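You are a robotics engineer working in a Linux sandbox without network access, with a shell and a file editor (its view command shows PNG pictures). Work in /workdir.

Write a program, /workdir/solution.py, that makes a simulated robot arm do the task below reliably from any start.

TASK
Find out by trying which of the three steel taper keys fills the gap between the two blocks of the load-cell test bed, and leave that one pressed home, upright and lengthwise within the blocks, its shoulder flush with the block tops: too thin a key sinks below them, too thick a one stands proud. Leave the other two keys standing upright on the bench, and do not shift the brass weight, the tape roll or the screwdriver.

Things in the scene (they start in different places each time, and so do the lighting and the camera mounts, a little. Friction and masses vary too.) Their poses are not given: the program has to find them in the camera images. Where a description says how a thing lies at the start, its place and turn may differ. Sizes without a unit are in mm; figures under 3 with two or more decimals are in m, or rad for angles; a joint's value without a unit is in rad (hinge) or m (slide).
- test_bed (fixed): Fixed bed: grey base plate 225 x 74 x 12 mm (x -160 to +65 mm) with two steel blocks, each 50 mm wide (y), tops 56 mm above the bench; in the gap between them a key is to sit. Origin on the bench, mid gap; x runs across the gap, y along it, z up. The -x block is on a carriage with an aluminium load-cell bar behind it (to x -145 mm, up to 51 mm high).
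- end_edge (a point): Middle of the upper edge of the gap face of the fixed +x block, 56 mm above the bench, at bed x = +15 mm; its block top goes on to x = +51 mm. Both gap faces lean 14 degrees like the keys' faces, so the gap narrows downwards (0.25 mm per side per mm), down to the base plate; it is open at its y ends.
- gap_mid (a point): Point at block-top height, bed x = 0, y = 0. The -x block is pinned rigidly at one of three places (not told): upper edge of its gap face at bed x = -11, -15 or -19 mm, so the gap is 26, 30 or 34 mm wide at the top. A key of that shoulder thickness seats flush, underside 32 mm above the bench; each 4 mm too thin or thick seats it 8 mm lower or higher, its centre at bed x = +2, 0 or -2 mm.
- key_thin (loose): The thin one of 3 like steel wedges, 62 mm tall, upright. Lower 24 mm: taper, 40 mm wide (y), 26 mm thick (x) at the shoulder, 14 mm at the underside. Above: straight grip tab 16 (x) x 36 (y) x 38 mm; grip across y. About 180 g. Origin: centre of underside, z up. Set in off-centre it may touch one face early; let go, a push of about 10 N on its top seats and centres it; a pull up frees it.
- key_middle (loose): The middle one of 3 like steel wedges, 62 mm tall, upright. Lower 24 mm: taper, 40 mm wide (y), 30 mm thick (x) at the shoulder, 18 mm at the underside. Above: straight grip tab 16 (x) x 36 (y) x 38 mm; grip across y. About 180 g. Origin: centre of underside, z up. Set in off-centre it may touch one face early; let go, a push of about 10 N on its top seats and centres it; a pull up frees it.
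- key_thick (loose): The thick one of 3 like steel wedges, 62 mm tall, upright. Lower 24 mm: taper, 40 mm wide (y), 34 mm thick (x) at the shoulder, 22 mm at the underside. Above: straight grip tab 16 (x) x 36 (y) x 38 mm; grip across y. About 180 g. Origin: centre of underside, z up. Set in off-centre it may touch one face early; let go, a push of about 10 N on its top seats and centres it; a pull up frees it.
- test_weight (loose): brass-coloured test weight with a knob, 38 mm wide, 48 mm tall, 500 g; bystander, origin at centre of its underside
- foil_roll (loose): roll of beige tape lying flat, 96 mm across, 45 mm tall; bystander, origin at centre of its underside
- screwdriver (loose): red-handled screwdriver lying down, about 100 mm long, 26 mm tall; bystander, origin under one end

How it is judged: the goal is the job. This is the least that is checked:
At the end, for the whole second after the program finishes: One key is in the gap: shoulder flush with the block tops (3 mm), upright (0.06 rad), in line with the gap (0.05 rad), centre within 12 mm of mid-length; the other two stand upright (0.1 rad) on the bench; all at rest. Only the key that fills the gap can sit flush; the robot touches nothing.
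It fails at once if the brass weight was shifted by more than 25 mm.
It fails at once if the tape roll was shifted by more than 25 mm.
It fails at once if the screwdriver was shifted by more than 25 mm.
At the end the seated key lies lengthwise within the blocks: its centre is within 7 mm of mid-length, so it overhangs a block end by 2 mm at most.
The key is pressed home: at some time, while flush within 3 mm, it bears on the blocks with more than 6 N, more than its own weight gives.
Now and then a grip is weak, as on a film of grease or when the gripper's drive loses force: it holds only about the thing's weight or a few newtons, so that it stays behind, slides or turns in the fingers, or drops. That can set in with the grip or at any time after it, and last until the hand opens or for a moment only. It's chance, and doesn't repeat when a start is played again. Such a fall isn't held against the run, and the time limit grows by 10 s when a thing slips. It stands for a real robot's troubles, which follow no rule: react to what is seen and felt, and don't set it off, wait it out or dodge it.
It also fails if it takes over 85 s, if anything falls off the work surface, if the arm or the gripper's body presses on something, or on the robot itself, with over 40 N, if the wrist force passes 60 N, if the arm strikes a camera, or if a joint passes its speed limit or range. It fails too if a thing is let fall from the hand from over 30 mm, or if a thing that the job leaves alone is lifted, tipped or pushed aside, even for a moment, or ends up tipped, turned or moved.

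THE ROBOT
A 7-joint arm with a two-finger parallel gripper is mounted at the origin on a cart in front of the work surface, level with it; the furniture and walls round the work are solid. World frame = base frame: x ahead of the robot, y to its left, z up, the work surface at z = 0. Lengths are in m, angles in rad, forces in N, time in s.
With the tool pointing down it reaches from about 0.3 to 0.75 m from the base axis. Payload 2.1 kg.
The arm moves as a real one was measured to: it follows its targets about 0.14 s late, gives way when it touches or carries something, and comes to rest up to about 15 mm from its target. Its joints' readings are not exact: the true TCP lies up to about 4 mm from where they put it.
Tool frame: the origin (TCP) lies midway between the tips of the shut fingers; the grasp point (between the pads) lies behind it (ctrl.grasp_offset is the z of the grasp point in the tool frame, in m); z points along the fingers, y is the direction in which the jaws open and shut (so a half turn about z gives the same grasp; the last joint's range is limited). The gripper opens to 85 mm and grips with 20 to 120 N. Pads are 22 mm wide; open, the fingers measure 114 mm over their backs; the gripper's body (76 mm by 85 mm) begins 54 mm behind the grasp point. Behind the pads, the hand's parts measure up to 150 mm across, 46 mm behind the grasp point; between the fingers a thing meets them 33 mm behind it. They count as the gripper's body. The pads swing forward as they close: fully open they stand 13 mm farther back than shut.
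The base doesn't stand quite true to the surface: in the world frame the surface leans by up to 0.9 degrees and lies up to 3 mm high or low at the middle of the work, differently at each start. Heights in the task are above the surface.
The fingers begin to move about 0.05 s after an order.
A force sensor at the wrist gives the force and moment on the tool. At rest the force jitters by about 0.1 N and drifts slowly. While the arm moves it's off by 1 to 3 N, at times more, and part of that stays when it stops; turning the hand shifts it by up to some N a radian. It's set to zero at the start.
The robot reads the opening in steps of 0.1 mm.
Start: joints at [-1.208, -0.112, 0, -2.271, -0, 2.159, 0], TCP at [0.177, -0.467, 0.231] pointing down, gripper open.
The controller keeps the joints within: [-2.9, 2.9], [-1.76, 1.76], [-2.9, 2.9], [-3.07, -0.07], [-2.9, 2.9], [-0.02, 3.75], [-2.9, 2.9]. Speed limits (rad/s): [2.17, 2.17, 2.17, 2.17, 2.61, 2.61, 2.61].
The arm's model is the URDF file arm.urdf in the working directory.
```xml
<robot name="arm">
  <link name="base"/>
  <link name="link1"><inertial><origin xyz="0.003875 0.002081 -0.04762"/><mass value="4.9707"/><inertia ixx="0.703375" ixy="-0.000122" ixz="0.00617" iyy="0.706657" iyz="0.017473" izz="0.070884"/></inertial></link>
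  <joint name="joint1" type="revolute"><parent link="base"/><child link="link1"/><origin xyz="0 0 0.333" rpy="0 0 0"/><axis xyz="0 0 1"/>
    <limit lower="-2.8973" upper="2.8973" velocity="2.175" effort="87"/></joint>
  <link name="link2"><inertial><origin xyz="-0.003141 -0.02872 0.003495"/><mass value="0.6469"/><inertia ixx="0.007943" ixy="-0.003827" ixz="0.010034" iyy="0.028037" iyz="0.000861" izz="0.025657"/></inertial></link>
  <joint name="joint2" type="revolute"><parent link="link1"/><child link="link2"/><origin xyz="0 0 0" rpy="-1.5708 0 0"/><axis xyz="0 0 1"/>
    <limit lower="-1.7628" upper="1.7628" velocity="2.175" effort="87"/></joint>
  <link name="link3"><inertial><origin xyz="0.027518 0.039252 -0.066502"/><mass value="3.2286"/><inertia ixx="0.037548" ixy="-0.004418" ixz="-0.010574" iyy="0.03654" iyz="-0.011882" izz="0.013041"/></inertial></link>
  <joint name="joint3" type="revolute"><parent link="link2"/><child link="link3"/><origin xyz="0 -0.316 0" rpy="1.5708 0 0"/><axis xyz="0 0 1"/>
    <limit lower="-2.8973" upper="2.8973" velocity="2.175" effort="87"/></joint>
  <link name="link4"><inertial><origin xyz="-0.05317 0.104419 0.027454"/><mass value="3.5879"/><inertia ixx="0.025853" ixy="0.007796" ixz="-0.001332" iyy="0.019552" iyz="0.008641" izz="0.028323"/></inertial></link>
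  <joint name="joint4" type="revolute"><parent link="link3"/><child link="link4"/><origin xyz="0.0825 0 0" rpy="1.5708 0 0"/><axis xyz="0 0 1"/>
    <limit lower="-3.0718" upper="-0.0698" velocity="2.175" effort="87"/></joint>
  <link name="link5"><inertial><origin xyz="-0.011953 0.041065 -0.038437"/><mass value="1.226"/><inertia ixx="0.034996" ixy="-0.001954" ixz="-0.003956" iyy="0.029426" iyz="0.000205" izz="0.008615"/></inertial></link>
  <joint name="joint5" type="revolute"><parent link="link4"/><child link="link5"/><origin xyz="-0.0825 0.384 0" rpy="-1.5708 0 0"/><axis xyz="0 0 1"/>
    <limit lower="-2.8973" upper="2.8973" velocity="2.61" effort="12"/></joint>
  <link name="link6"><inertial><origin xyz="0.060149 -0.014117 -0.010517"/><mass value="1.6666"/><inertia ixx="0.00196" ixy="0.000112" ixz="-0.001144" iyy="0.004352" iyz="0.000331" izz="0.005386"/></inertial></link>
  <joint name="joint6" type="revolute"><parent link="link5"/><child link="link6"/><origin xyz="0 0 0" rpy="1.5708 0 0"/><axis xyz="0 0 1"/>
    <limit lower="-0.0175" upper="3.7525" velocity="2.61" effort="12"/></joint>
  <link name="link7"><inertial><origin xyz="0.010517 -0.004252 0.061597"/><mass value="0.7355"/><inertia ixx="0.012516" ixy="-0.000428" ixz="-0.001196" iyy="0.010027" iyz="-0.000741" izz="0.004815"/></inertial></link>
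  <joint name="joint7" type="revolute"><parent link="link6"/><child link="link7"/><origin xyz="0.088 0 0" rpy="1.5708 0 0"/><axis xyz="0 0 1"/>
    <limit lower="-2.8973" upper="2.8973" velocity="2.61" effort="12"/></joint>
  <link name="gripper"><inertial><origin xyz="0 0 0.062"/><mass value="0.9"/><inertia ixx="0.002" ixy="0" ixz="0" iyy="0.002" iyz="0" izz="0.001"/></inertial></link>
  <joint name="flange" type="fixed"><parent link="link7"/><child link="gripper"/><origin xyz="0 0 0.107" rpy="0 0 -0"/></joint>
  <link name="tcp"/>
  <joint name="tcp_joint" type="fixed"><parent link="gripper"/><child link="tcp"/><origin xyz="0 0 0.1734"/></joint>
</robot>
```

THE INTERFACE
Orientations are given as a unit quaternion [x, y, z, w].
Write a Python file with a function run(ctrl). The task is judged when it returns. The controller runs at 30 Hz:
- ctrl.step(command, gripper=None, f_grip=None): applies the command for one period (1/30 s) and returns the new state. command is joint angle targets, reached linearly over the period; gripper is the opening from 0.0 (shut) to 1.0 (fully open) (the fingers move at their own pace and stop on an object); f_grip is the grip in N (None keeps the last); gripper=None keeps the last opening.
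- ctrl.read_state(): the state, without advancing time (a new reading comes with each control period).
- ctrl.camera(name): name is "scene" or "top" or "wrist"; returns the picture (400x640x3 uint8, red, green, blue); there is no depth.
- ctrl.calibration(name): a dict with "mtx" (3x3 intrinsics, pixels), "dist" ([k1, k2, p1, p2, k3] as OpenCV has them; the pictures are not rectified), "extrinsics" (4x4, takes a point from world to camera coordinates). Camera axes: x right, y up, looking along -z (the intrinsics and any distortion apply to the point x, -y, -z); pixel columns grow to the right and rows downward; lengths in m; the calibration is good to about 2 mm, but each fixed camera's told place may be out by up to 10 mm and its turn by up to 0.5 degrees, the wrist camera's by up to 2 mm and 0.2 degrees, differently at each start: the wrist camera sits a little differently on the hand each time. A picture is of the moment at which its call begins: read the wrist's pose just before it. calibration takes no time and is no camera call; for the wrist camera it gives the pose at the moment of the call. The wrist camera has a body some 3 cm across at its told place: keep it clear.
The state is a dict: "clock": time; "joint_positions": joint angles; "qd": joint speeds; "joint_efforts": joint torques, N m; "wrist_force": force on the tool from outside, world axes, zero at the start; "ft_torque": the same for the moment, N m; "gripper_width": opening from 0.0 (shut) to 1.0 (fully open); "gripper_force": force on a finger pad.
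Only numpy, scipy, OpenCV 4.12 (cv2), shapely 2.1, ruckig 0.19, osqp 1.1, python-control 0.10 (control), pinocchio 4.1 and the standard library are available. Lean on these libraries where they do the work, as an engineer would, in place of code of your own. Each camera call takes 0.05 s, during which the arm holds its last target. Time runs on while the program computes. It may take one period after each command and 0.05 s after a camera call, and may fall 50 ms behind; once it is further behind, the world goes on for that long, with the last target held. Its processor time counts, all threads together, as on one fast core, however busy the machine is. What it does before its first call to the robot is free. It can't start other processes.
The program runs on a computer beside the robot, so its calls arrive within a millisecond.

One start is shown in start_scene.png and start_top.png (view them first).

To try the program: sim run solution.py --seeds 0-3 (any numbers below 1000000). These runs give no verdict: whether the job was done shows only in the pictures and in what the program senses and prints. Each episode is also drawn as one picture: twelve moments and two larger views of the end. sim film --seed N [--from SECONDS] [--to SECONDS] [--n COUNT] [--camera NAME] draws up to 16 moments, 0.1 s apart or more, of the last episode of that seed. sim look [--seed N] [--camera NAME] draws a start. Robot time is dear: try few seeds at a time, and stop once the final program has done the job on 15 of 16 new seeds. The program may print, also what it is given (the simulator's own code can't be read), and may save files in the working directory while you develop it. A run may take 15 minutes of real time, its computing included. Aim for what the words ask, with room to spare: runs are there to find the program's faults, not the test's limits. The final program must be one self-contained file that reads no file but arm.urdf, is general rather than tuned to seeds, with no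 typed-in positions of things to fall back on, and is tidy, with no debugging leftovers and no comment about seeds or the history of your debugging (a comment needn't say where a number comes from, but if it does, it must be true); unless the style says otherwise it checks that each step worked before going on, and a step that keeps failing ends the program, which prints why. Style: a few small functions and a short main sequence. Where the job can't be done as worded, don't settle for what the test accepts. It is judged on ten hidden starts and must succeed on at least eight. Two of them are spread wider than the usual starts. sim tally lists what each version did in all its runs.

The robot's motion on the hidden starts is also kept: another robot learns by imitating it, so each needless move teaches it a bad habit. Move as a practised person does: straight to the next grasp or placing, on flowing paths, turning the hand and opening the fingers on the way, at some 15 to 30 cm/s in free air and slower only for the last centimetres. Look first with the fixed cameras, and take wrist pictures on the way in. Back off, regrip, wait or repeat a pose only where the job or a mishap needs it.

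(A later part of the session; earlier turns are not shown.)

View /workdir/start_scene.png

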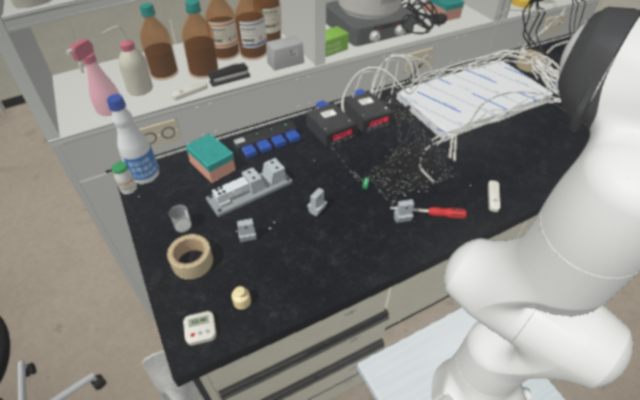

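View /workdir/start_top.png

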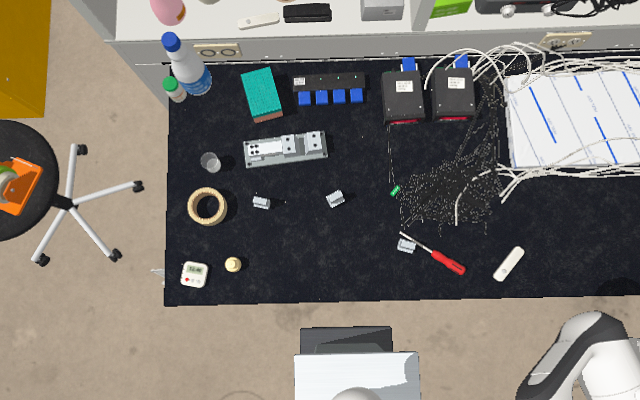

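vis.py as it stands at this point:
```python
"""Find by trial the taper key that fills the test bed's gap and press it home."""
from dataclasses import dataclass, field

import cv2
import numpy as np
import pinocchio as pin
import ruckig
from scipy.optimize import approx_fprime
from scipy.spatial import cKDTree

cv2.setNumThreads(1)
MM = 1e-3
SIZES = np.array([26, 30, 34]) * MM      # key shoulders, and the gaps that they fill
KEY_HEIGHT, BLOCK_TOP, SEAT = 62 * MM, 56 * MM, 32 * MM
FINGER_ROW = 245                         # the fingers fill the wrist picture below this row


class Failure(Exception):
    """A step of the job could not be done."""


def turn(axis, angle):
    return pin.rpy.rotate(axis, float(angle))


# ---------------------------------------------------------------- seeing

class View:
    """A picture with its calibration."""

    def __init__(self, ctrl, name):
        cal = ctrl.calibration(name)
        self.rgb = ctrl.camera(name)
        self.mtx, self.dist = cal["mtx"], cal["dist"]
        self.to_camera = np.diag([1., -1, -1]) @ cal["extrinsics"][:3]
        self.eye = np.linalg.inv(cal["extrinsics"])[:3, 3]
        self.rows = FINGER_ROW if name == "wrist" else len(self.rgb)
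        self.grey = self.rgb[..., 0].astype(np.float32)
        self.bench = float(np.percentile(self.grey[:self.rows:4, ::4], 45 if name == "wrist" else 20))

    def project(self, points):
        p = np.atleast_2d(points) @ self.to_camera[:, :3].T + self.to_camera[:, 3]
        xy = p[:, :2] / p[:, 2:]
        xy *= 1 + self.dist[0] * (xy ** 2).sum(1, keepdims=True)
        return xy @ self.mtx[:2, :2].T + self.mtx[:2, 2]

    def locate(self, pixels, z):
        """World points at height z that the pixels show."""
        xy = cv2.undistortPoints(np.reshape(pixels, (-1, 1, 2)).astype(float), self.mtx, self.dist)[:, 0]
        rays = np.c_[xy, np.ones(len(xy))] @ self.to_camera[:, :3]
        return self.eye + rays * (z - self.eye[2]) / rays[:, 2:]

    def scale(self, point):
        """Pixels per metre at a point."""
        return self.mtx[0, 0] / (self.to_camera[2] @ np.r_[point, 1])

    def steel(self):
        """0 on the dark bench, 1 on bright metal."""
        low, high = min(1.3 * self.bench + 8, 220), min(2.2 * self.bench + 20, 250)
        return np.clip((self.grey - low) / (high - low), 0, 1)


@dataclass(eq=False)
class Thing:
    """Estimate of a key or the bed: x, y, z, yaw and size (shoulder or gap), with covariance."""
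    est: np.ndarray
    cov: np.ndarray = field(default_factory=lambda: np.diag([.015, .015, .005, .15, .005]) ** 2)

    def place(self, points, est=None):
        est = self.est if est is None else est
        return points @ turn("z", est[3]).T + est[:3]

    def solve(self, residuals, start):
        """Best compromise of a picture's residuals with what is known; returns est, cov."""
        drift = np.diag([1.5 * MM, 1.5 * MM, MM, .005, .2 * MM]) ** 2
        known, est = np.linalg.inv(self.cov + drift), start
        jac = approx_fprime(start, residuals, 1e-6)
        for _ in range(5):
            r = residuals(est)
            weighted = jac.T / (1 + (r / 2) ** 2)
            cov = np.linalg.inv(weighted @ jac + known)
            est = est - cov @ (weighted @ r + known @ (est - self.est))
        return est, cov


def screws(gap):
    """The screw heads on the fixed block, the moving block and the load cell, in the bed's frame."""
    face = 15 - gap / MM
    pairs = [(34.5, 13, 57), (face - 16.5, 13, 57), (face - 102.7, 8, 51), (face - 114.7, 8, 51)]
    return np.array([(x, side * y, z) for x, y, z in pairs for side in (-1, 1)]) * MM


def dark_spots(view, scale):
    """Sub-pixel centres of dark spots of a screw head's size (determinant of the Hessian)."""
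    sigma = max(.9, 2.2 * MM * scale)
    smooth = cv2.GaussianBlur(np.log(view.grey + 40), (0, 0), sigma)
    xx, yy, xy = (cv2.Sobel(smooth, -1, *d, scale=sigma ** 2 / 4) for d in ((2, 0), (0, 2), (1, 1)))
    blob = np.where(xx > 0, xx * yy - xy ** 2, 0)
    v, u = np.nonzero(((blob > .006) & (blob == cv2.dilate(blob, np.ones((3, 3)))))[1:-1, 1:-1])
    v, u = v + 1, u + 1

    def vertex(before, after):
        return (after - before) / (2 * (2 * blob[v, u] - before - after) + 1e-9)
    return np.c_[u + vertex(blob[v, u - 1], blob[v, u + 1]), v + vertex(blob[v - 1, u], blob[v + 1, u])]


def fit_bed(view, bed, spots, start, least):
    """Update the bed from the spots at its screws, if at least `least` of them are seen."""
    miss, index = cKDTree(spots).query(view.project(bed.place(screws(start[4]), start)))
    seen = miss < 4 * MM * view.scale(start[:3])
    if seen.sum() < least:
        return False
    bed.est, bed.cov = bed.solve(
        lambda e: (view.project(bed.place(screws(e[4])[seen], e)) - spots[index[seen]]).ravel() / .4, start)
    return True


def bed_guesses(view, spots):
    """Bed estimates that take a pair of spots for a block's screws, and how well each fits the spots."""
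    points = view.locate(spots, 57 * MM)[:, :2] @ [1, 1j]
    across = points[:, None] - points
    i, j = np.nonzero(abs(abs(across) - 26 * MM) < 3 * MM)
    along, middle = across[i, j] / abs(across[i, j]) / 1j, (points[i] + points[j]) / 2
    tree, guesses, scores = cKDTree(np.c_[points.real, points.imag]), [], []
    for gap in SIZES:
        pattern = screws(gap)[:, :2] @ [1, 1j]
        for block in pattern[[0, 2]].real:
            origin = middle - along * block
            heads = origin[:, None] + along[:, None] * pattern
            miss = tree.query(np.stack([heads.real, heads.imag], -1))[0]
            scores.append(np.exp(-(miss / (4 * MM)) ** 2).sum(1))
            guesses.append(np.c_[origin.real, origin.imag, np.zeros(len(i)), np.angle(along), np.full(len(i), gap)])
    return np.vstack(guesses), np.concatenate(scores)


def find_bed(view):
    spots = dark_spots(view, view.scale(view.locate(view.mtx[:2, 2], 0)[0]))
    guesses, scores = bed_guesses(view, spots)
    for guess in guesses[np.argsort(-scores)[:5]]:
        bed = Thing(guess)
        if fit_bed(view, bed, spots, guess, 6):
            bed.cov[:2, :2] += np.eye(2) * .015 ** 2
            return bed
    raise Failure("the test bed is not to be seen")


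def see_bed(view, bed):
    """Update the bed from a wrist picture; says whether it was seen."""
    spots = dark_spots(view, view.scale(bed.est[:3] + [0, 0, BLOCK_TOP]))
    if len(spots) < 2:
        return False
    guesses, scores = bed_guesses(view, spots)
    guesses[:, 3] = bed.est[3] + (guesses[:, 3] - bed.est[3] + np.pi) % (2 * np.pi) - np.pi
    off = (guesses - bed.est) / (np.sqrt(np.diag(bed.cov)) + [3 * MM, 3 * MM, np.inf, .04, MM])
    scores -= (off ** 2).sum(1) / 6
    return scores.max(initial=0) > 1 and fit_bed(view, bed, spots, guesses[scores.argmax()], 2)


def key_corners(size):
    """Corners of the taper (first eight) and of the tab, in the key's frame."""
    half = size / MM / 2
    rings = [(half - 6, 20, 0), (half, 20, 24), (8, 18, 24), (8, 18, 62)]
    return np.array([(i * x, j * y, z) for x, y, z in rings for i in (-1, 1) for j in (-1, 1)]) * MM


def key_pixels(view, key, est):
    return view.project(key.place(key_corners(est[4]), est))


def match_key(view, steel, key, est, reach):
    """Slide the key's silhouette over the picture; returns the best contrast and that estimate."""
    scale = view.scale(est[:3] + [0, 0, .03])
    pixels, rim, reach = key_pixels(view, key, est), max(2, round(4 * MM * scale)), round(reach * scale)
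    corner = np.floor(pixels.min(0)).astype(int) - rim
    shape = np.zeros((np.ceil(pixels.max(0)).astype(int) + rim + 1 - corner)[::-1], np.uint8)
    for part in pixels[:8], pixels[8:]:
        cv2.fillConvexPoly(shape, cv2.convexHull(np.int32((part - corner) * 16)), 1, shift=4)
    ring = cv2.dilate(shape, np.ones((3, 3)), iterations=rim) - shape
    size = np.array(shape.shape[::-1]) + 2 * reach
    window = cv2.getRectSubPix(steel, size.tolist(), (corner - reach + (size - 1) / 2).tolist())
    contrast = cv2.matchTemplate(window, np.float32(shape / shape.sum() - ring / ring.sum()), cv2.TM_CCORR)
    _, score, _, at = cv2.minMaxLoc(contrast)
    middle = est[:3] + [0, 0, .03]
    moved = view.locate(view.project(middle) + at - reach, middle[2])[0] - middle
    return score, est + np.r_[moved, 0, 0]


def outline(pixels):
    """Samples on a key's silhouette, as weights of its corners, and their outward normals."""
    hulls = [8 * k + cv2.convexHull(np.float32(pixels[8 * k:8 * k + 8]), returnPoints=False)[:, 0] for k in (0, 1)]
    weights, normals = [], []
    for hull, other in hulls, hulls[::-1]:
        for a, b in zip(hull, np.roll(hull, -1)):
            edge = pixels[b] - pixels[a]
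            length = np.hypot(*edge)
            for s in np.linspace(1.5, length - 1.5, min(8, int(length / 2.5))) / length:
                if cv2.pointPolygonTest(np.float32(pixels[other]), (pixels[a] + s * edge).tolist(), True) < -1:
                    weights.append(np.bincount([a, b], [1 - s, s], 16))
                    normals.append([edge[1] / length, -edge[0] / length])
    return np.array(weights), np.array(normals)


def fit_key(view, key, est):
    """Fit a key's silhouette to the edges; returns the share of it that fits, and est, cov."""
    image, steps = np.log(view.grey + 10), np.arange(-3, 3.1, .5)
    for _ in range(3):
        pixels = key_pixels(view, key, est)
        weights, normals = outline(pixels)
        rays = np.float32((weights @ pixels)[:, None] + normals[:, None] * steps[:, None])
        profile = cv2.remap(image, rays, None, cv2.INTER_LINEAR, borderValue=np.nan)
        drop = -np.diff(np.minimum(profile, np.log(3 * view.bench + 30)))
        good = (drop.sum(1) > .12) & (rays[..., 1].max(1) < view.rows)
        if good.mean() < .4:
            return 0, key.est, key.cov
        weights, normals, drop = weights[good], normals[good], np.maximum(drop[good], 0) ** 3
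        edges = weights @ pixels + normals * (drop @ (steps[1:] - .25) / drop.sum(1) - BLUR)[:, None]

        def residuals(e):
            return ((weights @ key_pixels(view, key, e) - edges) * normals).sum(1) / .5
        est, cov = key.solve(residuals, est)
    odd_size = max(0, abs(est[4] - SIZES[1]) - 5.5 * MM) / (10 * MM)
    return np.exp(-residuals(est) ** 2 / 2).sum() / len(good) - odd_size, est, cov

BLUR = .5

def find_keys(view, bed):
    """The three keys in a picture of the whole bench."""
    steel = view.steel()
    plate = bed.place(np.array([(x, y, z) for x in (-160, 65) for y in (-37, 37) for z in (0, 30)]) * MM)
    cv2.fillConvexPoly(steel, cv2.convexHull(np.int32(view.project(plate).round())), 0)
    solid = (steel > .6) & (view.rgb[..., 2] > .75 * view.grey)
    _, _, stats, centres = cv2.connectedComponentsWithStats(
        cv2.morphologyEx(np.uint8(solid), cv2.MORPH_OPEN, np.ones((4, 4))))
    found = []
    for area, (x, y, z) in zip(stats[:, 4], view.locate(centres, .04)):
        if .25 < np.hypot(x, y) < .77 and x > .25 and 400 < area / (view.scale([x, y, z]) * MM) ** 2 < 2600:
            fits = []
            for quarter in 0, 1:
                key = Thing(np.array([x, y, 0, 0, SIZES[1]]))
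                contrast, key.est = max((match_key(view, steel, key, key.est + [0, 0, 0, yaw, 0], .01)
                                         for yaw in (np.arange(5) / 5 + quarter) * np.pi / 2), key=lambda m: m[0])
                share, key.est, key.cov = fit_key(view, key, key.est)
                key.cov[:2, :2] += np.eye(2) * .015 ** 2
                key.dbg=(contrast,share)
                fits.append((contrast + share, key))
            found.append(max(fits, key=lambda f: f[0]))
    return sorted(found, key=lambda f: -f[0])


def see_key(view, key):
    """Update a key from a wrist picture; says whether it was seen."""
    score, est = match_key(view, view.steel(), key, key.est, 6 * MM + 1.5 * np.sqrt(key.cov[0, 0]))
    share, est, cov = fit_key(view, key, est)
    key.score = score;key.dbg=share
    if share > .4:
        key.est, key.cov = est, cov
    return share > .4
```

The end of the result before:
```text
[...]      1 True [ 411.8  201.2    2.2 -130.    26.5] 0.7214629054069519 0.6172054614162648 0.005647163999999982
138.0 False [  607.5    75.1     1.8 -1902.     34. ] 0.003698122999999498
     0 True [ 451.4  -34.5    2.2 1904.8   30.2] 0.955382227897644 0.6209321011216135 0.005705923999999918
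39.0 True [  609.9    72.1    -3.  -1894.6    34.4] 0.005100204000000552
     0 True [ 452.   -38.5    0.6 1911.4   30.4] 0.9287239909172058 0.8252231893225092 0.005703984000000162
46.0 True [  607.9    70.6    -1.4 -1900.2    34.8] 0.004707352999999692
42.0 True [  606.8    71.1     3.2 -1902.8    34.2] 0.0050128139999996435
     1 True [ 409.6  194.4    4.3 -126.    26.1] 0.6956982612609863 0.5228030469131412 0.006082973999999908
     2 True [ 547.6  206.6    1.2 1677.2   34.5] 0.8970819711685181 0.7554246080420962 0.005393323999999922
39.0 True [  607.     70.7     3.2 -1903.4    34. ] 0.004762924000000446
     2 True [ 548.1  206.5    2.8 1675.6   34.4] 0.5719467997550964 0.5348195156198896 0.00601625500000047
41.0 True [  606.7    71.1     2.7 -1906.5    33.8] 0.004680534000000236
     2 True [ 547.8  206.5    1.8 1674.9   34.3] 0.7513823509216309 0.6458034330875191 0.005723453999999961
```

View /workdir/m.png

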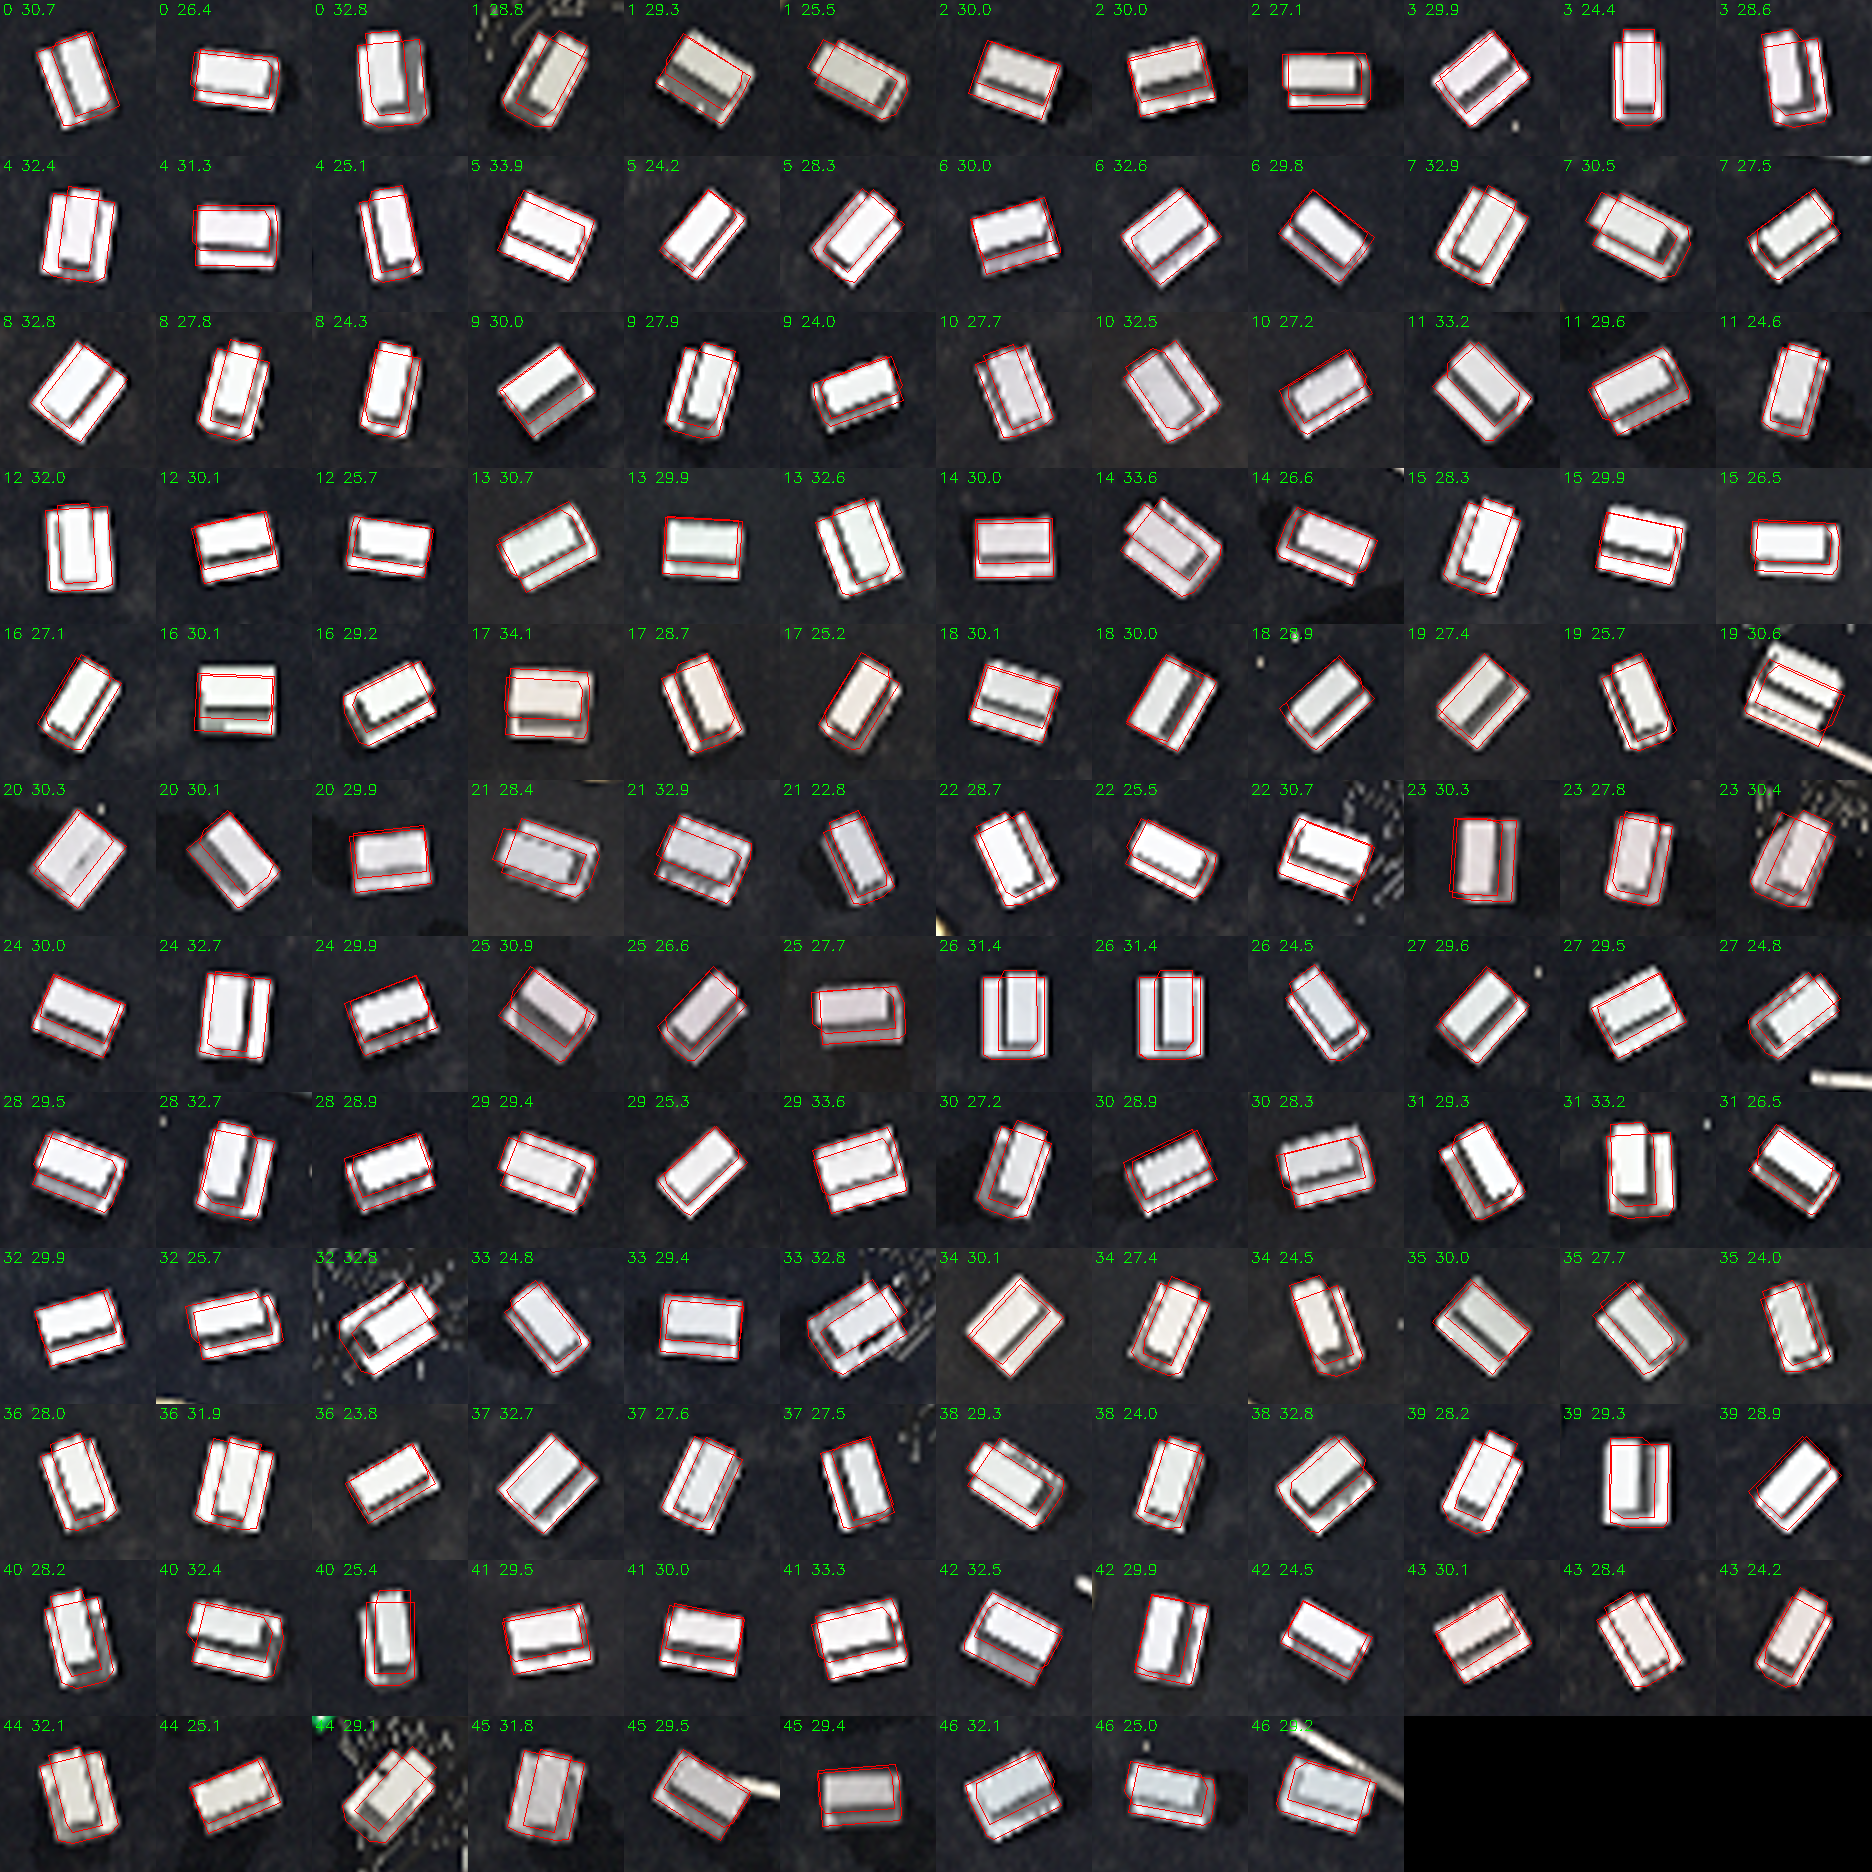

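```bash
cd /workdir; python - <<'E'
s=open('vis.py').read()
s=s.replace("True) < -1:","False) < 0:")
s=s.replace('''                key.dbg=(contrast,share)
                fits.append((contrast + share, key))''','''                shine = min(1, view.brightness(key.est[:3] + [0, 0, KEY_HEIGHT]) / view.brightness(block))
                key.dbg=(contrast+share,shine)
                fits.append((contrast + share + shine / 2, key))''')
s=s.replace("    found = []\n","    found, block = [], bed.place(np.array([.033, 0, BLOCK_TOP]))\n")
s=s.replace('''    def steel(self)''','''    def brightness(self, point):
        return cv2.getRectSubPix(self.grey, (3, 3), self.project(point)[0].tolist()).mean()

    def steel(self)''')
s=s.replace('''    return sorted(found, key=lambda f: -f[0])
''','''    keys = []
    for sc, key in sorted(found, key=lambda f: -f[0]):
        if all(np.hypot(*(key.est - other.est)[:2]) > .025 for _,other in keys):
            keys.append((sc,key))
    return keys
''')
s=s.replace("BLUR = .5","BLUR = .3")
open('vis.py','w').write(s)
E
OMP_NUM_THREADS=1 python tv.py | cut -c1-130
cat > armsim.py <<'E'
import numpy as np,pinocchio as pin
class Sim:
    grasp_offset=-.0187
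    def __init__(s,fr=1.):
        s.m=pin.buildModelFromUrdf('arm.urdf');s.d=s.m.createData();s.F=s.m.getFrameId('gripper');s.m.armature[:]=.1
        s.q=np.array([-1.208,-.112,0,-2.271,0,2.159,0]);s.v=np.zeros(7);s.c=s.q.copy();s.t=0;s.z=np.zeros(7);s.fr=fr*np.array([.8,1.3,.6,1.1,.6,.35,.4]);s.h=[s.c]*20;s.log=[]
    def adv(s,c,T):
        n=round(T*1200);c0=s.c
        for i in range(n):
            s.h=s.h[1:]+[c0+(c-c0)*(i+1)/n];J=pin.computeFrameJacobian(s.m,s.d,s.q,s.F,pin.LOCAL_WORLD_ALIGNED)
            K=J.T@np.diag([400]*3+[15]*3)@J+np.diag([40,30,50,25,35,25,10]);D=J.T@np.diag([37]*3+[2]*3)@J+np.diag([4,6,5,5,3,2,1])
            s.z=np.clip(s.z+s.v/1200/3e-4,-1,1)
            tau=K@(s.h[0]-s.q)-D@s.v-s.fr*np.clip(s.z+s.v*30,-1,1)+[0,.6,0,-.4,0,0,0]
            M=pin.crba(s.m,s.d,s.q);s.v=s.v+np.linalg.solve(M,tau)/1200;s.q=s.q+s.v/1200
        s.c=c;s.t+=T
    def read_state(s): return dict(clock=s.t,joint_positions=s.q+np.random.randn(7)*3e-5,qd=s.v.copy(),wrist_force=np.zeros(3),gripper_width=1.,gripper_force=0)
    def step(s,c,gripper=None,f_grip=None): s.adv(np.array(c),1/30);return s.read_state()
if __name__=='__main__':
    import pickle;np.set_printoptions(precision=1,suppress=True)
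    L,P=pickle.load(open('d/e1.pkl','rb'));s=Sim();E=[]
    for c,st in L:
        if st['clock']-s.t>.04: s.adv(s.c,st['clock']-s.t-1/30)
        E.append(s.step(c)['joint_positions']-st['joint_positions'])
    print(np.std(E,0)*1e3,np.abs(E).max(0)*1e3)
E
python armsim.py
```

```text
0 33 0.025 0.061 34.0 [27.4 28.9 33.8] ['1.86 1.00', '1.74 1.00', '1.73 1.00']
1 30 0.023 0.049 31.2 [26.5 29.9 34.7] ['1.76 1.00', '1.72 0.99', '1.65 1.00', '0.28 0.87']
2 32 0.026 0.061 32.5 [26.5 30.1 34.1] ['1.85 1.00', '1.73 1.00', '1.62 1.00', '1.17 0.60']
3 33 0.020 0.053 24.6 [25.5 29.9 34. ] ['1.79 1.00', '1.69 1.00', '1.64 0.99', '1.07 0.69']
4 34 0.022 0.057 30.2 [25.2 30.9 33.4] ['1.75 1.00', '1.69 1.00', '1.58 1.00', '1.00 1.00']
5 35 0.021 0.052 31.8 [25.5 29.3 34.9] ['1.73 1.00', '1.72 1.00', '1.72 1.00', '1.11 0.35']
6 38 0.014 0.063 32.7 [25.3 30.  33.8] ['1.76 1.00', '1.73 1.00', '1.66 1.00', '1.03 1.00', '1.29 0.42']
7 31 0.020 0.045 27.6 [26.6 31.7 34. ] ['1.73 1.00', '1.63 1.00', '1.62 1.00']
8 35 0.020 0.041 32.8 [24.9 29.  33.8] ['1.80 1.00', '1.79 1.00', '1.67 1.00']
9 30 0.022 0.052 28.4 [25.9 29.2 33.4] ['1.77 1.00', '1.76 1.00', '1.56 1.00', '1.06 0.50']
10 37 0.018 0.054 32.3 [25.4 28.7 33.7] ['1.75 1.00', '1.68 1.00', '1.66 1.00', '1.05 0.59']
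11 30 0.020 0.051 25.6 [25.6 30.8 34.4] ['1.78 1.00', '1.76 1.00', '1.71 1.00', '1.07 0.61']
12 30 0.022 0.041 28.4 [26.6 31.  33. ] ['1.82 1.00', '1.66 1.00', '1.64 1.00']
13 40 0.013 0.041 30.8 [27.  30.2 33.8] ['1.84 1.00', '1.78 1.00', '1.72 1.00']
14 31 0.019 0.051 34.1 [28.  30.4 34.6] ['1.90 1.00', '1.83 1.00', '1.70 1.00', '1.06 0.42']
15 44 0.014 0.050 33.8 [26.  29.4 34.8] ['1.73 1.00', '1.68 1.00', '1.64 1.00']
16 33 0.017 0.051 28.4 [25.  30.6 35. ] ['1.71 0.99', '1.61 0.99', '1.51 0.99']
17 39 0.013 0.052 27.0 [23.4 29.5 35.1] ['1.65 1.00', '1.64 1.00', '1.40 1.00', '1.07 0.55']
18 33 0.019 0.051 24.1 [26.2 30.5 34.2] ['1.74 1.00', '1.73 1.00', '1.71 1.00', '1.09 0.65']
19 35 0.018 0.065 27.7 [24.7 29.3 30. ] ['1.79 1.00', '1.65 1.00', '1.12 1.00', '1.06 0.60']
20 38 0.013 0.051 33.3 [26.6 29.5 32.8] ['1.88 1.00', '1.79 1.00', '1.73 1.00', '1.08 0.66']
21 37 0.016 0.054 24.6 [23.5 29.4 34. ] ['1.61 1.00', '1.51 1.00', '1.44 1.00', '1.03 0.40']
22 34 0.020 0.053 31.5 [26.4 29.6 34.2] ['1.68 1.00', '1.67 1.00', '1.56 1.00', '0.97 1.00']
23 31 0.022 0.060 24.9 [25.  29.2 31.7] ['1.80 1.00', '1.75 1.00', '1.60 1.00', '1.09 0.67', '0.26 0.78']
24 33 0.020 0.075 30.7 [26.1 30.2 33.7] ['1.80 0.97', '1.74 1.00', '1.70 0.98', '1.06 0.97', '0.97 0.99', '1.07 0.50']
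25 41 0.010 0.054 32.4 [25.  29.6 33. ] ['1.63 0.99', '1.60 0.99', '1.53 1.00', '1.11 0.55']
26 35 0.014 0.064 24.7 [24.7 29.4 32.2] ['1.72 1.00', '1.64 1.00', '1.59 1.00', '1.06 0.64']
27 30 0.019 0.041 27.9 [25.8 27.9 34.3] ['1.83 1.00', '1.76 1.00', '1.71 1.00']
28 29 0.019 0.054 26.3 [26.9 30.7 34.3] ['1.74 1.00', '1.74 1.00', '1.69 0.98', '1.04 0.54']
29 30 0.019 0.102 24.7 [26.3 30.5 34.7] ['1.81 1.00', '1.79 1.00', '1.75 1.00', '0.29 0.82', '0.28 0.80', '0.27 0.78', '0.25 0.79'
30 33 0.018 0.040 28.4 [25.8 28.4 34.1] ['1.73 1.00', '1.72 1.00', '1.63 1.00']
31 30 0.019 0.050 24.4 [27.5 29.2 34.2] ['1.71 1.00', '1.68 1.00', '1.64 1.00', '1.14 0.51']
32 35 0.022 0.070 33.0 [27.8 30.5 33.3] ['1.68 1.00', '1.57 0.99', '1.24 0.99', '0.99 1.00', '0.91 1.00', '0.53 0.96']
33 33 0.019 0.060 24.5 [25.7 30.4 33.6] ['1.78 0.99', '1.69 0.99', '1.39 0.99', '1.03 1.00', '1.15 0.43']
34 44 0.012 0.052 34.4 [25.4 28.5 34. ] ['1.81 1.00', '1.66 1.00', '1.42 0.99', '1.07 0.46']
35 41 0.012 0.050 29.5 [23.9 28.9 32.2] ['1.70 1.00', '1.69 1.00', '1.42 1.00', '1.06 0.59']
36 40 0.012 0.051 24.9 [25.8 29.3 32.8] ['1.74 1.00', '1.74 1.00', '1.67 1.00', '1.11 0.55']
37 32 0.020 0.040 33.1 [25.2 28.4 33.7] ['1.81 1.00', '1.80 1.00', '1.66 0.99']
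38 40 0.012 0.062 30.2 [25.2 30.4 33.9] ['1.75 1.00', '1.62 1.00', '1.53 1.00', '0.97 1.00', '1.00 0.58']
39 33 0.020 0.051 32.5 [25.9 29.5 34. ] ['1.76 1.00', '1.71 1.00', '1.69 1.00', '1.13 0.55']
40 36 0.015 0.061 34.0 [24.3 29.5 34.3] ['1.69 1.00', '1.53 1.00', '1.52 1.00', '1.10 0.63']
41 42 0.012 0.052 25.2 [29.1 30.3 34.5] ['1.64 1.00', '1.61 1.00', '1.59 1.00', '1.03 0.70']
42 43 0.010 0.051 28.8 [25.5 30.1 33.7] ['1.69 1.00', '1.65 0.98', '1.59 0.98', '1.08 0.53']
43 33 0.021 0.041 29.6 [25.4 29.5 34.3] ['1.81 1.00', '1.64 1.00', '1.58 1.00']
44 30 0.019 0.040 25.7 [26.1 30.4 33.1] ['1.76 1.00', '1.74 1.00', '1.59 1.00']
45 30 0.018 0.041 29.1 [27.6 30.5 33.1] ['1.80 1.00', '1.66 1.00', '1.61 1.00']
46 35 0.020 0.063 31.2 [26.4 33.8 36.1] ['1.71 0.99', '1.70 0.98', '1.27 0.97', '1.07 0.64']
[  614.2    69.9     0.2 -1916.8    34. ] [array([ 457.4,  -38.6,    0.2, 1886.7,   28.9]), array([ 420.2,  195.6,   -0.5, -116.4,
54.0 True [  609.9    76.5     0.4 -1915.8    33.9] 0.00526880399999996
     0 True [ 452.6  -35.3    3.  1906.2   30. ] 0.909685492515564 0.8564104461914532 0.005531033999999657
51.0 True [  607.     75.3     3.4 -1904.6    33.7] 0.004867922999999941
     0 True [ 451.8  -34.7    4.6 1908.8   30.1] 0.9364075660705566 0.9474653949308256 0.004910134000000177
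     1 True [ 411.7  199.9    1.5 -126.6   26.9] 0.8705893754959106 0.8744135196001633 0.005836624999999707
     2 True [ 550.3  210.6    3.  1683.    34.1] 0.9036132097244263 0.8930162677940333 0.005903704999999704
48.0 True [  607.5    75.1     1.8 -1902.     34. ] 0.005291874000000085
     0 True [ 451.5  -34.2    4.5 1911.7   30.2] 0.9197207689285278 0.9220634876511381 0.00575742499999965
     1 True [ 411.7  198.4    2.6 -125.1   26.9] 0.9593908786773682 0.9041597755828463 0.005061564000000018
     2 True [ 549.7  209.8    3.5 1682.4   34.7] 0.9286454319953918 0.7192960445104468 0.0052734430000001
86.0 False [  607.5    75.1     1.8 -1902.     34. ] 0.003911543000000073
     0 True [ 451.2  -34.4    2.6 1906.8   30.2] 0.9344831109046936 0.8490497027522405 0.005770693999999743
     1 True [ 411.7  200.     3.6 -130.9   26.6] 0.7163891792297363 0.6121680665961204 0.006298465000000419
138.0 False [  607.5    75.1     1.8 -1902.     34. ] 0.004265383000000789
     0 True [ 451.   -34.6    3.7 1905.8   30.2] 0.9529176354408264 0.6189399216045441 0.006677444999999338
39.0 True [  609.9    72.1    -3.  -1894.6    34.4] 0.0054035040000002255
     0 True [ 452.3  -37.9    1.9 1911.3   30.5] 0.9253096580505371 0.8186919323786449 0.006033604999999831
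46.0 True [  607.9    70.6    -1.4 -1900.2    34.8] 0.004693883999999926
42.0 True [  606.8    71.1     3.2 -1902.8    34.2] 0.004823732999999386
     1 True [ 410.5  194.1    5.6 -126.4   26.4] 0.7367388606071472 0.5288981908801903 0.00636680400000067
     2 True [ 548.1  206.2    2.8 1676.7   34.7] 0.8999515771865845 0.7374479551328725 0.006269104000000247
39.0 True [  607.     70.7     3.2 -1903.4    34. ] 0.004935344000000619
     2 True [ 548.4  206.2    3.5 1674.9   34.5] 0.5810965895652771 0.5372659136279709 0.006395914999999697
41.0 True [  606.7    71.1     2.7 -1906.5    33.8] 0.004836103999999786
     2 True [ 548.2  206.1    2.9 1674.1   34.3] 0.7522532939910889 0.6220748765119145 0.006130944999999777
[10.   3.8  7.5  3.2  0.1  1.3  3.9] [23.8 12.7 14.4 11.5  0.2  4.5 19.9]
```

```bash
cd /workdir; cat > mot.py <<'E'
from vis import *
# ---------------------------------------------------------------- moving
PERIOD = 1 / 30
LEAD, GAIN, RESET = .12, 1.5, 7.         # lag made up for (s); position feedback; its integral (1/s)


def tool_rotation(pose):
    """A pose is x, y, z of the TCP, yaw, and tilt about the jaws' axis; untilted it points down."""
    return turn("z", pose[3]) @ turn("y", pose[4]) @ np.diag([1., -1, -1])


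class Arm:
    """Follows a sum of smooth strokes, which may overlap: so corners are rounded and aims corrected."""

    def __init__(self, ctrl):
        self.model = pin.buildModelFromUrdf("arm.urdf")
        self.data, self.frame = self.model.createData(), self.model.getFrameId("tcp")
        self.ctrl, self.state = ctrl, ctrl.read_state()
        self.q = np.array(self.state["joint_positions"])
        start = self.forward(self.q)
        self.goal = np.r_[start.translation, np.arctan2(start.rotation[1, 0], start.rotation[0, 0]), 0]
        self.strokes, self.trim, self.opening, self.yielding = [], np.zeros(7), .085, False

    def forward(self, q):
        pin.framesForwardKinematics(self.model, self.data, q)
        return self.data.oMf[self.frame].copy()

    def inverse(self, pose, q, steps=2):
        rotation = tool_rotation(pose)
        for _ in range(steps):
            now = self.forward(q)
            jac = pin.computeFrameJacobian(self.model, self.data, q, self.frame, pin.LOCAL_WORLD_ALIGNED)
            error = np.r_[pose[:3] - now.translation, pin.log3(rotation @ now.rotation.T)]
            move = np.linalg.lstsq(np.vstack([jac, .02 * np.eye(7)[2]]), np.r_[error, -.02 * q[2]])[0]
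            q = q + move / max(1, abs(move).max() / .15)
        return q

    @property
    def tcp(self):
        return self.forward(self.state["joint_positions"]).translation

    @property
    def width(self):
        return self.state["gripper_width"] * .085

    @property
    def clock(self):
        return self.ctrl.read_state()["clock"]

    def planned(self, time):
        """The pose that the strokes lead to at a time."""
        return self.goal - sum(change * (1 - path.at_time(max(0, time - start))[0][0])
                               for start, path, change in self.strokes)

    def remaining(self):
        return max([start + path.duration - self.clock for start, path, _ in self.strokes], default=0)

    def stroke(self, goal, speed=.3, least=0., delay=0.):
        """Add a stroke from the present goal to a new one (NaN: as it is); returns when it will end."""
        change = np.nan_to_num(np.asarray(goal) - self.goal)
        length = max(np.linalg.norm(change[:3]), .2 * abs(change[3:]).max(), 1e-4)
        limits, path = ruckig.InputParameter(1), ruckig.Trajectory(1)
        limits.target_position, limits.minimum_duration = [1.], least
        limits.max_velocity, limits.max_acceleration, limits.max_jerk = [speed / length], [.9 / length], [5 / length]
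        ruckig.Ruckig(1).calculate(limits, path)
        self.strokes.append((self.clock + delay, path, change))
        self.goal = self.goal + change
        return self.clock + delay + path.duration

    def tick(self):
        """One period: aim ahead of the arm's lag, and make up for its friction and sag."""
        self.state = self.ctrl.read_state()
        now = self.state["clock"]
        self.strokes = [s for s in self.strokes if s[0] + s[1].duration > now]
        self.q = self.inverse(self.planned(now - .04), self.q)
        error = self.q - self.state["joint_positions"]
        if not self.yielding:
            self.trim = np.clip(self.trim + RESET * PERIOD * np.clip(error, -.01, .01), -.05, .05)
        command = self.inverse(self.planned(now + LEAD), self.q, 3) + self.trim + GAIN * np.clip(error, -.03, .03)
        self.state = self.ctrl.step(command, self.opening / .085, 70)
E
cat > tm.py <<'E'
import mot,armsim,numpy as np
from mot import *
np.set_printoptions(precision=1,suppress=True,linewidth=200)
N=np.nan
for lead,g,r in[(.12,0,4),(.12,.7,5),(.12,1.5,7),(.12,1.5,12),(.08,1.5,7),(.12,2.5,10),(.08,1,8)]:
 for fr in(.7,1.3):
  mot.LEAD,mot.GAIN,mot.RESET=lead,g,r
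  s=armsim.Sim(fr);a=Arm(s);o=[];mx=0
  for moves in([([.45,.15,.13,-.5,0],.3,0),([N,N,.032,N,N],.15,2.3)],[([N,N,.12,N,N],.2,0),([.62,.05,N,-1.7,0],.3,.4),([N,N,.085,N,N],.15,1.2),([N,N,.064,N,N],.04,1.6)],[([N,N,.11,N,N],.2,0)],[([N,N,.094,N,N],.04,0)]):
    for p,v,d in moves: a.stroke(p,v,delay=d)
    E=[]
    while a.remaining()>0: a.tick();E.append(a.tcp-a.planned(s.t-.04)[:3])
    mx=max(mx,abs(np.array(E)).max());e0=np.linalg.norm(np.array(E)[-10:,:2],axis=1).max()
    X=[]
    for i in range(12): a.tick();X.append(np.r_[np.linalg.norm(a.tcp-a.goal[:3]),np.linalg.norm(pin.log3(a.forward(s.q).rotation@tool_rotation(a.goal).T))])
    o.append(np.r_[e0,X[3][0],X[-1][0],X[3][1]]*1e3)
  print(lead,g,r,fr,'%.1f'%(mx*1e3),*o)
E
OMP_NUM_THREADS=1 python tm.py
```

```text
0.12 0 4 0.7 14.5 [2.4 4.5 4.3 5.4] [ 2.6  2.4  2.1 15.1] [2.5 6.2 3.6 4.9] [1.8 2.9 2.6 1.7]
0.12 0 4 1.3 19.2 [4.8 2.1 3.5 3. ] [ 2.8  0.4  1.8 17.3] [ 4.3  3.   0.9 12.1] [ 4.2  4.7  3.4 18.2]
0.12 0.7 5 0.7 14.3 [2.8 3.6 2.5 3. ] [2.7 3.2 1.7 4.1] [1.5 5.8 1.6 1.6] [0.4 2.2 2.  0.4]
0.12 0.7 5 1.3 12.5 [1.2 2.9 3.5 1.1] [ 2.1  3.7  3.8 10.1] [3.9 4.1 4.7 0.7] [2.6 2.7 1.3 1.4]
0.12 1.5 7 0.7 7.3 [2.1 3.1 1.  1.3] [2.4 1.4 1.  1.7] [0.4 2.  1.5 4.3] [0.5 1.1 0.5 0.3]
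0.12 1.5 7 1.3 10.0 [2.8 5.7 3.8 3.4] [1.5 3.5 2.5 3.8] [0.9 3.7 2.4 2.9] [1.4 0.9 0.9 1.2]
0.12 1.5 12 0.7 12.8 [ 8.4  7.9  6.9 10.3] [12.5  5.3  8.4 13.5] [12.5 12.7 11.1  5.7] [12.5  7.4  3.3  2.3]
0.12 1.5 12 1.3 10.1 [7.  6.  1.5 2.6] [1.8 3.9 1.1 1.9] [0.8 2.4 1.4 6.8] [0.9 3.9 1.1 0.6]
0.08 1.5 7 0.7 11.1 [2.4 5.5 1.1 1.7] [2.6 2.1 0.8 3.6] [0.5 1.6 2.1 3.5] [0.5 1.2 0.9 0.3]
0.08 1.5 7 1.3 16.5 [3.9 6.3 3.5 2.6] [2.2 3.9 2.2 6.6] [0.9 4.3 1.9 3.2] [1.3 2.3 2.2 1.1]
0.12 2.5 10 0.7 33.2 [24.3 22.7  7.2 10.6] [27.9 25.8  9.7  3.3] [28.5 26.3 11.9  7.1] [28.8 22.5 28.6 12.7]
0.12 2.5 10 1.3 33.6 [20.1  4.1 18.6 18.2] [28.6 16.8 28.  22.1] [28.5 23.6 29.3 16.5] [29.8  5.7 24.8 19.3]
0.08 1 8 0.7 18.4 [3.3 6.4 0.9 1.8] [3.4 3.2 0.7 2.7] [0.6 5.  2.  2.6] [0.9 3.6 1.6 0.1]
0.08 1 8 1.3 16.3 [5.  7.4 5.1 5.7] [4.4 4.6 2.2 3.9] [1.8 9.7 6.4 3.1] [0.9 2.3 2.2 0.5]
```

```bash
cd /workdir; python - <<'E'
s=open('mot.py').read()
a=s.index('    def tick')
s=s[:a]+'''    def tick(self):
        """One period: add to the planned joints the offset at which the drives give the torque needed."""
        self.state = self.ctrl.read_state()
        now = self.state["clock"]
        self.strokes = [s for s in self.strokes if s[0] + s[1].duration > now]
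        self.q = self.inverse(self.planned(now), self.q)
        soon, later = (self.inverse(self.planned(now + k * AHEAD), self.q) for k in (1, 2))
        speed, acceleration = (later - self.q) / (2 * AHEAD), (later - 2 * soon + self.q) / AHEAD ** 2
        error = np.clip(self.q - self.state["joint_positions"], -.03, .03)
        slip = (4 * soon - 3 * self.q - later) / (2 * AHEAD) - self.state["qd"]
        if not self.yielding:
            self.trim = np.clip(self.trim + RESET * PERIOD * np.clip(error, -.005, .005), -.03, .03)
        jac = pin.computeFrameJacobian(self.model, self.data, soon, self.flange, pin.LOCAL_WORLD_ALIGNED)
        stiffness = jac.T @ HAND_STIFFNESS @ jac + JOINT_STIFFNESS
        torque = ((jac.T @ HAND_DAMPING @ jac + JOINT_DAMPING) @ speed + FRICTION * np.tanh(speed / .02 + error / EB)
                  + pin.crba(self.model, self.data, soon) @ (acceleration + DAMP * slip))
        command = soon + np.linalg.solve(stiffness, torque) + GAIN * error + self.trim
        self.state = self.ctrl.step(command, self.opening / .085, 70)
'''
s=s.replace("        self.ctrl, self","        self.flange = self.model.getFrameId('gripper')\n        self.ctrl, self")
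s=s.replace("def tool_rot",'''AHEAD,EB,DAMP=.05,.005,5
HAND_STIFFNESS, HAND_DAMPING = np.diag([400] * 3 + [15] * 3), np.diag([37] * 3 + [2] * 3)
JOINT_STIFFNESS, JOINT_DAMPING = np.diag([40, 30, 50, 25, 35, 25, 10]), np.diag([4, 6, 5, 5, 3, 2, 1])
FRICTION = np.array([.6, .9, .45, .8, .35, .28, .3])
def tool_rot''',1)
open('mot.py','w').write(s)
s=open('tm.py').read()
s=s.replace(s[s.index('for lead'):s.index('\n for fr')],"for lead,g,r,eb,dm in[(.05,0,2,1,0),(.05,.5,3,.005,4),(.05,1,3,.005,6),(.05,1,3,1,6),(.05,1,5,.01,6),(.05,1.5,5,.005,8),(.05,1,3,.002,6),(.04,1,3,.005,6)]:")
s=s.replace("mot.LEAD,mot.GAIN,mot.RESET=lead,g,r","mot.AHEAD,mot.GAIN,mot.RESET,mot.EB,mot.DAMP=lead,g,r,eb,dm").replace("s.t-.04","s.t").replace("print(lead,g,r,","print(lead,g,r,eb,dm,")
open('tm.py','w').write(s)
E
OMP_NUM_THREADS=1 python tm.py
```

```text
0.05 0 2 1 0 0.7 3.3 [0.8 0.4 0.3 2.7] [1.4 1.3 0.8 2.4] [3.3 3.2 3.1 3.5] [1.2 1.7 1.6 0.3]
0.05 0 2 1 0 1.3 8.0 [2.  2.  2.  2.1] [ 1.   1.1  1.  11.2] [ 2.5  4.2  3.8 11.7] [0.9 7.2 5.9 4.4]
0.05 0.5 3 0.005 4 0.7 1.8 [0.6 0.8 0.6 0.4] [0.7 0.5 0.5 0.8] [1.8 1.1 1.  1.4] [1.  0.8 0.9 0.9]
0.05 0.5 3 0.005 4 1.3 4.9 [1.  0.4 0.4 2. ] [1.3 1.3 1.2 4.5] [1.2 1.5 1.1 2.5] [0.8 1.7 1.6 1.8]
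0.05 1 3 0.005 6 0.7 1.4 [0.6 0.7 0.6 0.5] [0.7 0.5 0.5 0.3] [1.4 1.  0.9 1.3] [0.8 0.6 0.7 1.1]
0.05 1 3 0.005 6 1.3 3.7 [1.3 0.7 0.7 1.5] [0.8 0.9 0.8 2.9] [0.5 1.1 1.  2.2] [0.6 1.1 1.  1.5]
0.05 1 3 1 6 0.7 1.8 [0.6 0.5 0.5 1.3] [0.9 0.7 0.6 0.9] [1.8 1.6 1.6 1.3] [0.6 0.6 0.6 1.1]
0.05 1 3 1 6 1.3 3.7 [1.3 0.8 0.7 1.5] [0.9 0.9 0.8 2.9] [0.5 1.2 1.1 3.6] [0.9 1.2 1.1 1.8]
0.05 1 5 0.01 6 0.7 1.6 [0.6 0.7 0.6 0.8] [0.6 0.3 0.2 0.3] [1.6 1.1 1.  1.1] [0.9 0.8 0.8 0.8]
0.05 1 5 0.01 6 1.3 4.1 [2.1 1.4 1.  1. ] [0.7 0.7 0.6 1.5] [0.7 0.5 0.5 2.1] [1.1 0.6 0.6 1.3]
0.05 1.5 5 0.005 8 0.7 1.2 [0.6 0.6 0.5 0.9] [0.5 0.3 0.3 0.3] [1.2 0.7 0.7 0.7] [0.8 0.5 0.6 0.8]
0.05 1.5 5 0.005 8 1.3 3.2 [1.7 0.9 0.8 0.9] [0.8 0.8 0.7 0.5] [0.9 0.9 0.7 0.8] [0.6 0.8 0.8 1.2]
0.05 1 3 0.002 6 0.7 1.2 [0.7 0.7 0.7 1.2] [0.6 0.3 0.3 1.2] [1.1 0.3 0.4 0.8] [0.6 0.3 0.4 0.7]
0.05 1 3 0.002 6 1.3 3.8 [1.2 0.8 0.7 1.5] [0.9 1.  0.9 2.6] [0.4 1.  1.  1.8] [0.6 0.9 0.6 1.6]
0.04 1 3 0.005 6 0.7 1.6 [0.7 1.  0.9 1.1] [0.7 0.5 0.5 1.2] [1.3 0.9 0.9 1.5] [0.7 0.6 0.7 1.3]
0.04 1 3 0.005 6 1.3 4.2 [1.6 1.1 1.  2.3] [0.9 0.9 0.9 6.5] [0.8 1.2 1.1 2.5] [0.9 1.  0.9 1.4]
```

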